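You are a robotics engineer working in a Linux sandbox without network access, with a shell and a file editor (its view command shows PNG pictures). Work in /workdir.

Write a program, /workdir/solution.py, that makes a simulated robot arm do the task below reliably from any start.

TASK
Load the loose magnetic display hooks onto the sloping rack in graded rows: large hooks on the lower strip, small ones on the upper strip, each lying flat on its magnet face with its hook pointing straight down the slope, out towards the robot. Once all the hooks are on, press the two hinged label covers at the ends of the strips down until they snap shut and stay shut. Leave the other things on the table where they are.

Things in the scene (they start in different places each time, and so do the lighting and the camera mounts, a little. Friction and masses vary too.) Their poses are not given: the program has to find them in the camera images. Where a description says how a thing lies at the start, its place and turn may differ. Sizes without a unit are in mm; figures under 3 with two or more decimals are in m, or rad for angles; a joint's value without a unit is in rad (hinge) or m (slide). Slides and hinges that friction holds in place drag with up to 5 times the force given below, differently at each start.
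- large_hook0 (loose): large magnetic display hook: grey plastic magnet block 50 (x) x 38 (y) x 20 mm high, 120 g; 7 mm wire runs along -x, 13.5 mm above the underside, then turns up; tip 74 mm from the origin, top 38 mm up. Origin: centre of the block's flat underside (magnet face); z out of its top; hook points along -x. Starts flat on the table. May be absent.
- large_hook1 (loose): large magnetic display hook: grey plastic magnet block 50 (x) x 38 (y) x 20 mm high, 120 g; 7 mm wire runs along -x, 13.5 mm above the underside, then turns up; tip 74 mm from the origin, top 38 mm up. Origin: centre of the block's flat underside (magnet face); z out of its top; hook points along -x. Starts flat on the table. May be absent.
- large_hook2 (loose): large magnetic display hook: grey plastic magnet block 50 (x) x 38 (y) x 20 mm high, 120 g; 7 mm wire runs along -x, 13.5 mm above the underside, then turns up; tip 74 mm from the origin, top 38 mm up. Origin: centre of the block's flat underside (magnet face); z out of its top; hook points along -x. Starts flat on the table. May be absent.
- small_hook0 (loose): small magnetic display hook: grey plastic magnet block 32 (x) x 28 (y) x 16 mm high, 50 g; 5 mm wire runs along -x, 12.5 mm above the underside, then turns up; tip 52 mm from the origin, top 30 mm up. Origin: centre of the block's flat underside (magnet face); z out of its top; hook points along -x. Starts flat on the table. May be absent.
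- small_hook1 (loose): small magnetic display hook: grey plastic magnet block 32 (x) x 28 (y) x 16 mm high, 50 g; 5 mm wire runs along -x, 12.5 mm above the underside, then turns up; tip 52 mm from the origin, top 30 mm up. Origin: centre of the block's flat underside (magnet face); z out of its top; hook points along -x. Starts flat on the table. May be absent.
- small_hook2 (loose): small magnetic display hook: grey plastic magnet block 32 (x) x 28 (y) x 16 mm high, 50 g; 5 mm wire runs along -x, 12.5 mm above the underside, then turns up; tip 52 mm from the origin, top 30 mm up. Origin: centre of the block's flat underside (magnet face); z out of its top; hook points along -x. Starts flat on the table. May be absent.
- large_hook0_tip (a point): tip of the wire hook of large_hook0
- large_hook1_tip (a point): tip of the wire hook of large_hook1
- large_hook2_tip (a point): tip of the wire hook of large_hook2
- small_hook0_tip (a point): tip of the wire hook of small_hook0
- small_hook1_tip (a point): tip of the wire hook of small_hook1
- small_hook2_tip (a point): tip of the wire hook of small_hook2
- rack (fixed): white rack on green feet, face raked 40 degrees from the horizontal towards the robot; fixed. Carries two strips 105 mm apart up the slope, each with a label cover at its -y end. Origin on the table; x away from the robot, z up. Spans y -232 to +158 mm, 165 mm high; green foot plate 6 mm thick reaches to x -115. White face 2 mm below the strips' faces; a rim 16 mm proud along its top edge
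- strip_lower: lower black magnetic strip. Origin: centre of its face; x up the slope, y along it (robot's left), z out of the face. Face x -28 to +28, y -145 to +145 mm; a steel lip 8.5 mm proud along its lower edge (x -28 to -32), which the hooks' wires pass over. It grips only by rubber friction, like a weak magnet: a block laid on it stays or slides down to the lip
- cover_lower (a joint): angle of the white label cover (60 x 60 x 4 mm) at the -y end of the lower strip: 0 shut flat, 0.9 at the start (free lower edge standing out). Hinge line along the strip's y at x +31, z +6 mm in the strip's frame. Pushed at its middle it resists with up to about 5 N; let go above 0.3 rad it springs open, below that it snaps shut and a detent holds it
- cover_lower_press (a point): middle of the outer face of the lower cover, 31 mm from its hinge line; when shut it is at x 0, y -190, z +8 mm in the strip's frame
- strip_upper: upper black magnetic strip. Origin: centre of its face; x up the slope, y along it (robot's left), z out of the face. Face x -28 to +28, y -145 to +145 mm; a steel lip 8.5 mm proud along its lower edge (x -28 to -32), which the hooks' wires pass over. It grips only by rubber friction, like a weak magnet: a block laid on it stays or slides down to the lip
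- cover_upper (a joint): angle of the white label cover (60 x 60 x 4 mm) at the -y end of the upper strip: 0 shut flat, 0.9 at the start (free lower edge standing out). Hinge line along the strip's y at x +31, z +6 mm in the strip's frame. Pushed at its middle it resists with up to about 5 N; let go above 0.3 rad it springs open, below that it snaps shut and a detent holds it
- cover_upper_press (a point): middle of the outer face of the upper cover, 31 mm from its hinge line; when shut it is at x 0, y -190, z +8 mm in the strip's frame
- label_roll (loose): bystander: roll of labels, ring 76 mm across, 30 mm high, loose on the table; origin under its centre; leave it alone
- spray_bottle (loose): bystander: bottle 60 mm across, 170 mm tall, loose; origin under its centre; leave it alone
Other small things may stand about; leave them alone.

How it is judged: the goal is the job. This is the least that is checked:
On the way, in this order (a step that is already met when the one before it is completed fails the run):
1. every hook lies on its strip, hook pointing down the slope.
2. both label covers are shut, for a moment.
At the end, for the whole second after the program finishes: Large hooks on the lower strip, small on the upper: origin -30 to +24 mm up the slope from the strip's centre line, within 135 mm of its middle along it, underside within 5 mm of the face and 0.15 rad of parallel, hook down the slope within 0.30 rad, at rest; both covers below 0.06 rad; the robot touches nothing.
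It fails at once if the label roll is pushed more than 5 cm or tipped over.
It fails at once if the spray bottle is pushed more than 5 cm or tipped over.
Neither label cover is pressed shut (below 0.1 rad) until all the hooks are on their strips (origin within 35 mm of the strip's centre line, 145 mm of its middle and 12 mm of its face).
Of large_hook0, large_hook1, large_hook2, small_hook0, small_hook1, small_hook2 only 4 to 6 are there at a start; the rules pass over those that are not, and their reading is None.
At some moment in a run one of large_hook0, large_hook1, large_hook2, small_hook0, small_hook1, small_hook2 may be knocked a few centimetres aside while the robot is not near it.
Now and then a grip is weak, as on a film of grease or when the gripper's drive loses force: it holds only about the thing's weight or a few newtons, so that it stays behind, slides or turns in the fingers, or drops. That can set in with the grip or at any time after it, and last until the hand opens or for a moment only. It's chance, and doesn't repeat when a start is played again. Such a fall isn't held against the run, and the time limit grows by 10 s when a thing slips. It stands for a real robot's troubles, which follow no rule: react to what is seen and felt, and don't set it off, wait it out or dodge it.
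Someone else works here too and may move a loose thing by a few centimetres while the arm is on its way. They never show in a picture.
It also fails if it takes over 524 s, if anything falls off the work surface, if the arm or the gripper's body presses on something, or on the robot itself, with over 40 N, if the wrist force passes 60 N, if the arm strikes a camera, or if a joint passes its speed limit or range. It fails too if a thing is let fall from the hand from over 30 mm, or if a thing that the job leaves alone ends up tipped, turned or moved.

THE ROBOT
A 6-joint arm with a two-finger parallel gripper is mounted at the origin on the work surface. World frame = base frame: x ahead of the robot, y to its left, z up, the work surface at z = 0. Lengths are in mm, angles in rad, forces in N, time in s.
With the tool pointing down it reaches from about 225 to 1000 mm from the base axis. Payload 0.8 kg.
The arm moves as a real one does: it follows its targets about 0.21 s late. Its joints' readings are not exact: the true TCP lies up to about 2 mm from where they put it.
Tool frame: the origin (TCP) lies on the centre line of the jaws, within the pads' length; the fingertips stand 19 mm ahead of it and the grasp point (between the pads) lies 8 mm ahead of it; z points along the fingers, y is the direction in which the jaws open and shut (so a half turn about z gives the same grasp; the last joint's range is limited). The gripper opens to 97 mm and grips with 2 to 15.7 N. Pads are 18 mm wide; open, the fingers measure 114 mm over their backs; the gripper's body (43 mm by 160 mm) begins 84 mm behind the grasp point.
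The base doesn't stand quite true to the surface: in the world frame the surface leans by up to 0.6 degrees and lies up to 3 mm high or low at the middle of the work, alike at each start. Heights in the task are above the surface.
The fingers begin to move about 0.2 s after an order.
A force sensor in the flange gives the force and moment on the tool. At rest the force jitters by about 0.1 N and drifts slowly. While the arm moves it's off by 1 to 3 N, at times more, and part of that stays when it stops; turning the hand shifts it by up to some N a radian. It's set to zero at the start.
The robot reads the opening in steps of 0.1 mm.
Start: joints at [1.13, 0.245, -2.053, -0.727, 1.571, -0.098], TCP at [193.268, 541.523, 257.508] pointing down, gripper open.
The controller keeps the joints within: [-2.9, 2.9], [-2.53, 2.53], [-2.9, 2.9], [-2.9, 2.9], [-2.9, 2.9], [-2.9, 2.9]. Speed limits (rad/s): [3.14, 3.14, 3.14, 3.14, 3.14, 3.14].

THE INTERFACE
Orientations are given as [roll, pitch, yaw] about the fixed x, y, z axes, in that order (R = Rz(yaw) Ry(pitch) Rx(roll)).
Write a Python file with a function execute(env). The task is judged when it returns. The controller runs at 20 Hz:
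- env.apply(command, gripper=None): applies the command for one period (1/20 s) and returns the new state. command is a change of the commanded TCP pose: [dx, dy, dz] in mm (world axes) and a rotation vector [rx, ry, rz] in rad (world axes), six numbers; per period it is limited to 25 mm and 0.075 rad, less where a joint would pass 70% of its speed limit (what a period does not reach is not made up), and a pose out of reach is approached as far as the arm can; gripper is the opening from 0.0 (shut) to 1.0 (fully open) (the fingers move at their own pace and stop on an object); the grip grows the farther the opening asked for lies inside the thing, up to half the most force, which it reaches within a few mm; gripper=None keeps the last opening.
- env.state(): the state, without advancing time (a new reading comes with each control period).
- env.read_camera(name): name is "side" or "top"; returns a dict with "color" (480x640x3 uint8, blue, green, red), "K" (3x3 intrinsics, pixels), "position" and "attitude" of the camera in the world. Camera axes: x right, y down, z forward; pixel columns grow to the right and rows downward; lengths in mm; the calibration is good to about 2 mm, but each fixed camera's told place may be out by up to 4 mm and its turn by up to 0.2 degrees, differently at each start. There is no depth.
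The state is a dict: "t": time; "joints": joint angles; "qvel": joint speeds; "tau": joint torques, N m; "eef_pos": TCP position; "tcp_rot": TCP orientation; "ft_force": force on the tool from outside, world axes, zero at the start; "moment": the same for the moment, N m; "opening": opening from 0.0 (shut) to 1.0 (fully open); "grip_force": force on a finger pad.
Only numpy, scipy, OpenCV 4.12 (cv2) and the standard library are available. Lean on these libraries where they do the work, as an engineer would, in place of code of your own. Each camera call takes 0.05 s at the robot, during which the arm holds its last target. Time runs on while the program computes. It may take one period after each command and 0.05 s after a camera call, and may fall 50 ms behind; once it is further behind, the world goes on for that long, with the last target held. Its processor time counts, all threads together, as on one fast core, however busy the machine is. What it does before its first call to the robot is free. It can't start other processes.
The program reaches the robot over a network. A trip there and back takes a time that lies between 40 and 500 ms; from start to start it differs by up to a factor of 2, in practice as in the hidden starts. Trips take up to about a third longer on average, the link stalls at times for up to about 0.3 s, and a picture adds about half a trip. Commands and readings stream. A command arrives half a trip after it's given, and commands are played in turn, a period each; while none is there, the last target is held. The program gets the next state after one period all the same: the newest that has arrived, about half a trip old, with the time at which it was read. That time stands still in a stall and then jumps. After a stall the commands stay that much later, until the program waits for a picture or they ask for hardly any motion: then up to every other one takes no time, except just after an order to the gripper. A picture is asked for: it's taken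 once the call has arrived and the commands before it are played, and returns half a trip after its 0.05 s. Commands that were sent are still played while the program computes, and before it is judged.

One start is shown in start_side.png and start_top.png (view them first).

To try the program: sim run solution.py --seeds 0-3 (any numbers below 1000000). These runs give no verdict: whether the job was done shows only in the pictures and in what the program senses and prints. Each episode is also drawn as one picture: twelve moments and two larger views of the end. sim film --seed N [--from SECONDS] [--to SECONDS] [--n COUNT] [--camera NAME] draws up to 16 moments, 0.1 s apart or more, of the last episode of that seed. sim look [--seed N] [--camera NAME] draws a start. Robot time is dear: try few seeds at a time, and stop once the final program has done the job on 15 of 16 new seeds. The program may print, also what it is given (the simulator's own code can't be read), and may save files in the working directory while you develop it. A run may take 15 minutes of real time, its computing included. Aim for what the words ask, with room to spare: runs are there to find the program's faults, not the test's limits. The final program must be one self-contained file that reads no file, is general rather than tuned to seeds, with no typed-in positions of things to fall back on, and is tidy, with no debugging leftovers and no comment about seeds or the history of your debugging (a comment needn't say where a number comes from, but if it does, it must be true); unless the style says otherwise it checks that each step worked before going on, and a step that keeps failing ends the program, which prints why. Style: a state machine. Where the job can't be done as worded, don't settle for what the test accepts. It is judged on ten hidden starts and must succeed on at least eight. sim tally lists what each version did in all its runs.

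View /workdir/start_side.png

View /workdir/start_top.png

```bash
cd /workdir; ls -la; sim --help; sim run --help; sim look --help; sim film --help; nproc; python3 -V
```

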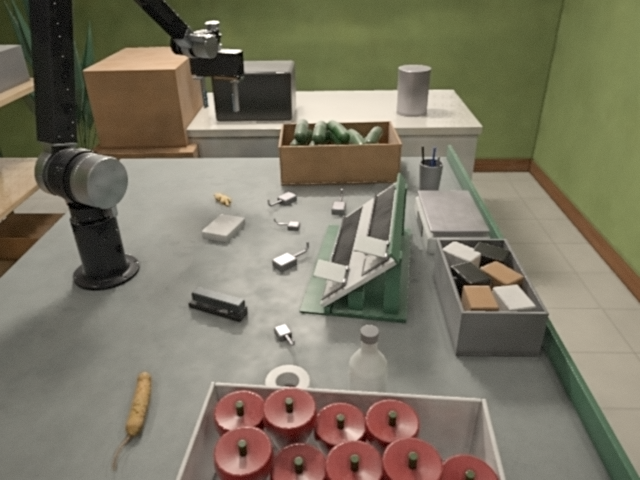

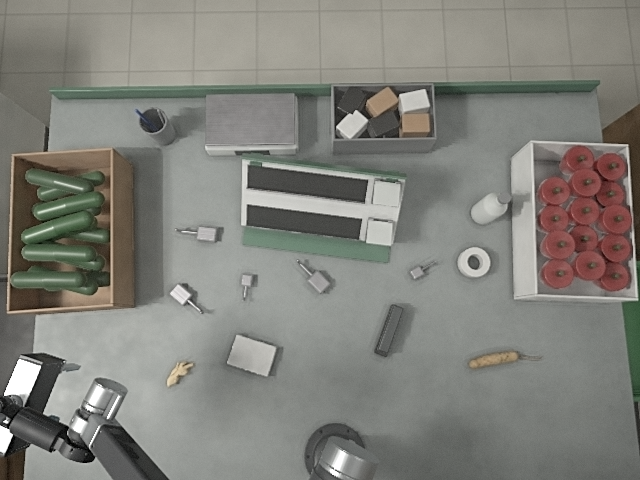

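```text
total 796
drwxr-xr-x  3 agent agent   4096 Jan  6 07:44 .
drwxr-xr-x 23 root  root    4096 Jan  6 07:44 ..
drwxr-xr-x  2 agent agent   4096 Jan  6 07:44 pics
-rw-r--r--  1 agent agent 399702 Jan  1  1970 start_side.png
-rw-r--r--  1 agent agent 400986 Jan  1  1970 start_top.png
usage: sim [-h] {run,look,film,tally} ...

positional arguments:
  {run,look,film,tally}

options:
  -h, --help            show this help message and exit
usage: sim run [-h] [--seeds SEEDS] [--film] program

positional arguments:
  program

options:
  -h, --help     show this help message and exit
  --seeds SEEDS
  --film
usage: sim look [-h] [--seed SEED] [--camera CAMERA]

options:
  -h, --help       show this help message and exit
  --seed SEED
  --camera CAMERA
usage: sim film [-h] [--seed SEED] [--from START] [--to STOP] [--n N]
                [--camera CAMERA]

options:
  -h, --help       show this help message and exit
  --seed SEED
  --from START
  --to STOP
  --n N
  --camera CAMERA
4
Python 3.13.15
```

```bash
cd /workdir; for s in 1 2 3; do sim look --seed $s; done; ls pics; python3 -c "import cv2,scipy,numpy;print(cv2.__version__,scipy.__version__,numpy.__version__)"; pip list 2>/dev/null
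```

```text
picture: /workdir/pics/look_1.png
picture: /workdir/pics/look_2.png
picture: /workdir/pics/look_3.png
look_1.png
look_2.png
look_3.png
4.12.0 1.16.1 2.3.5
```

View /workdir/pics/look_1.png

View /workdir/pics/look_2.png

View /workdir/pics/look_3.png

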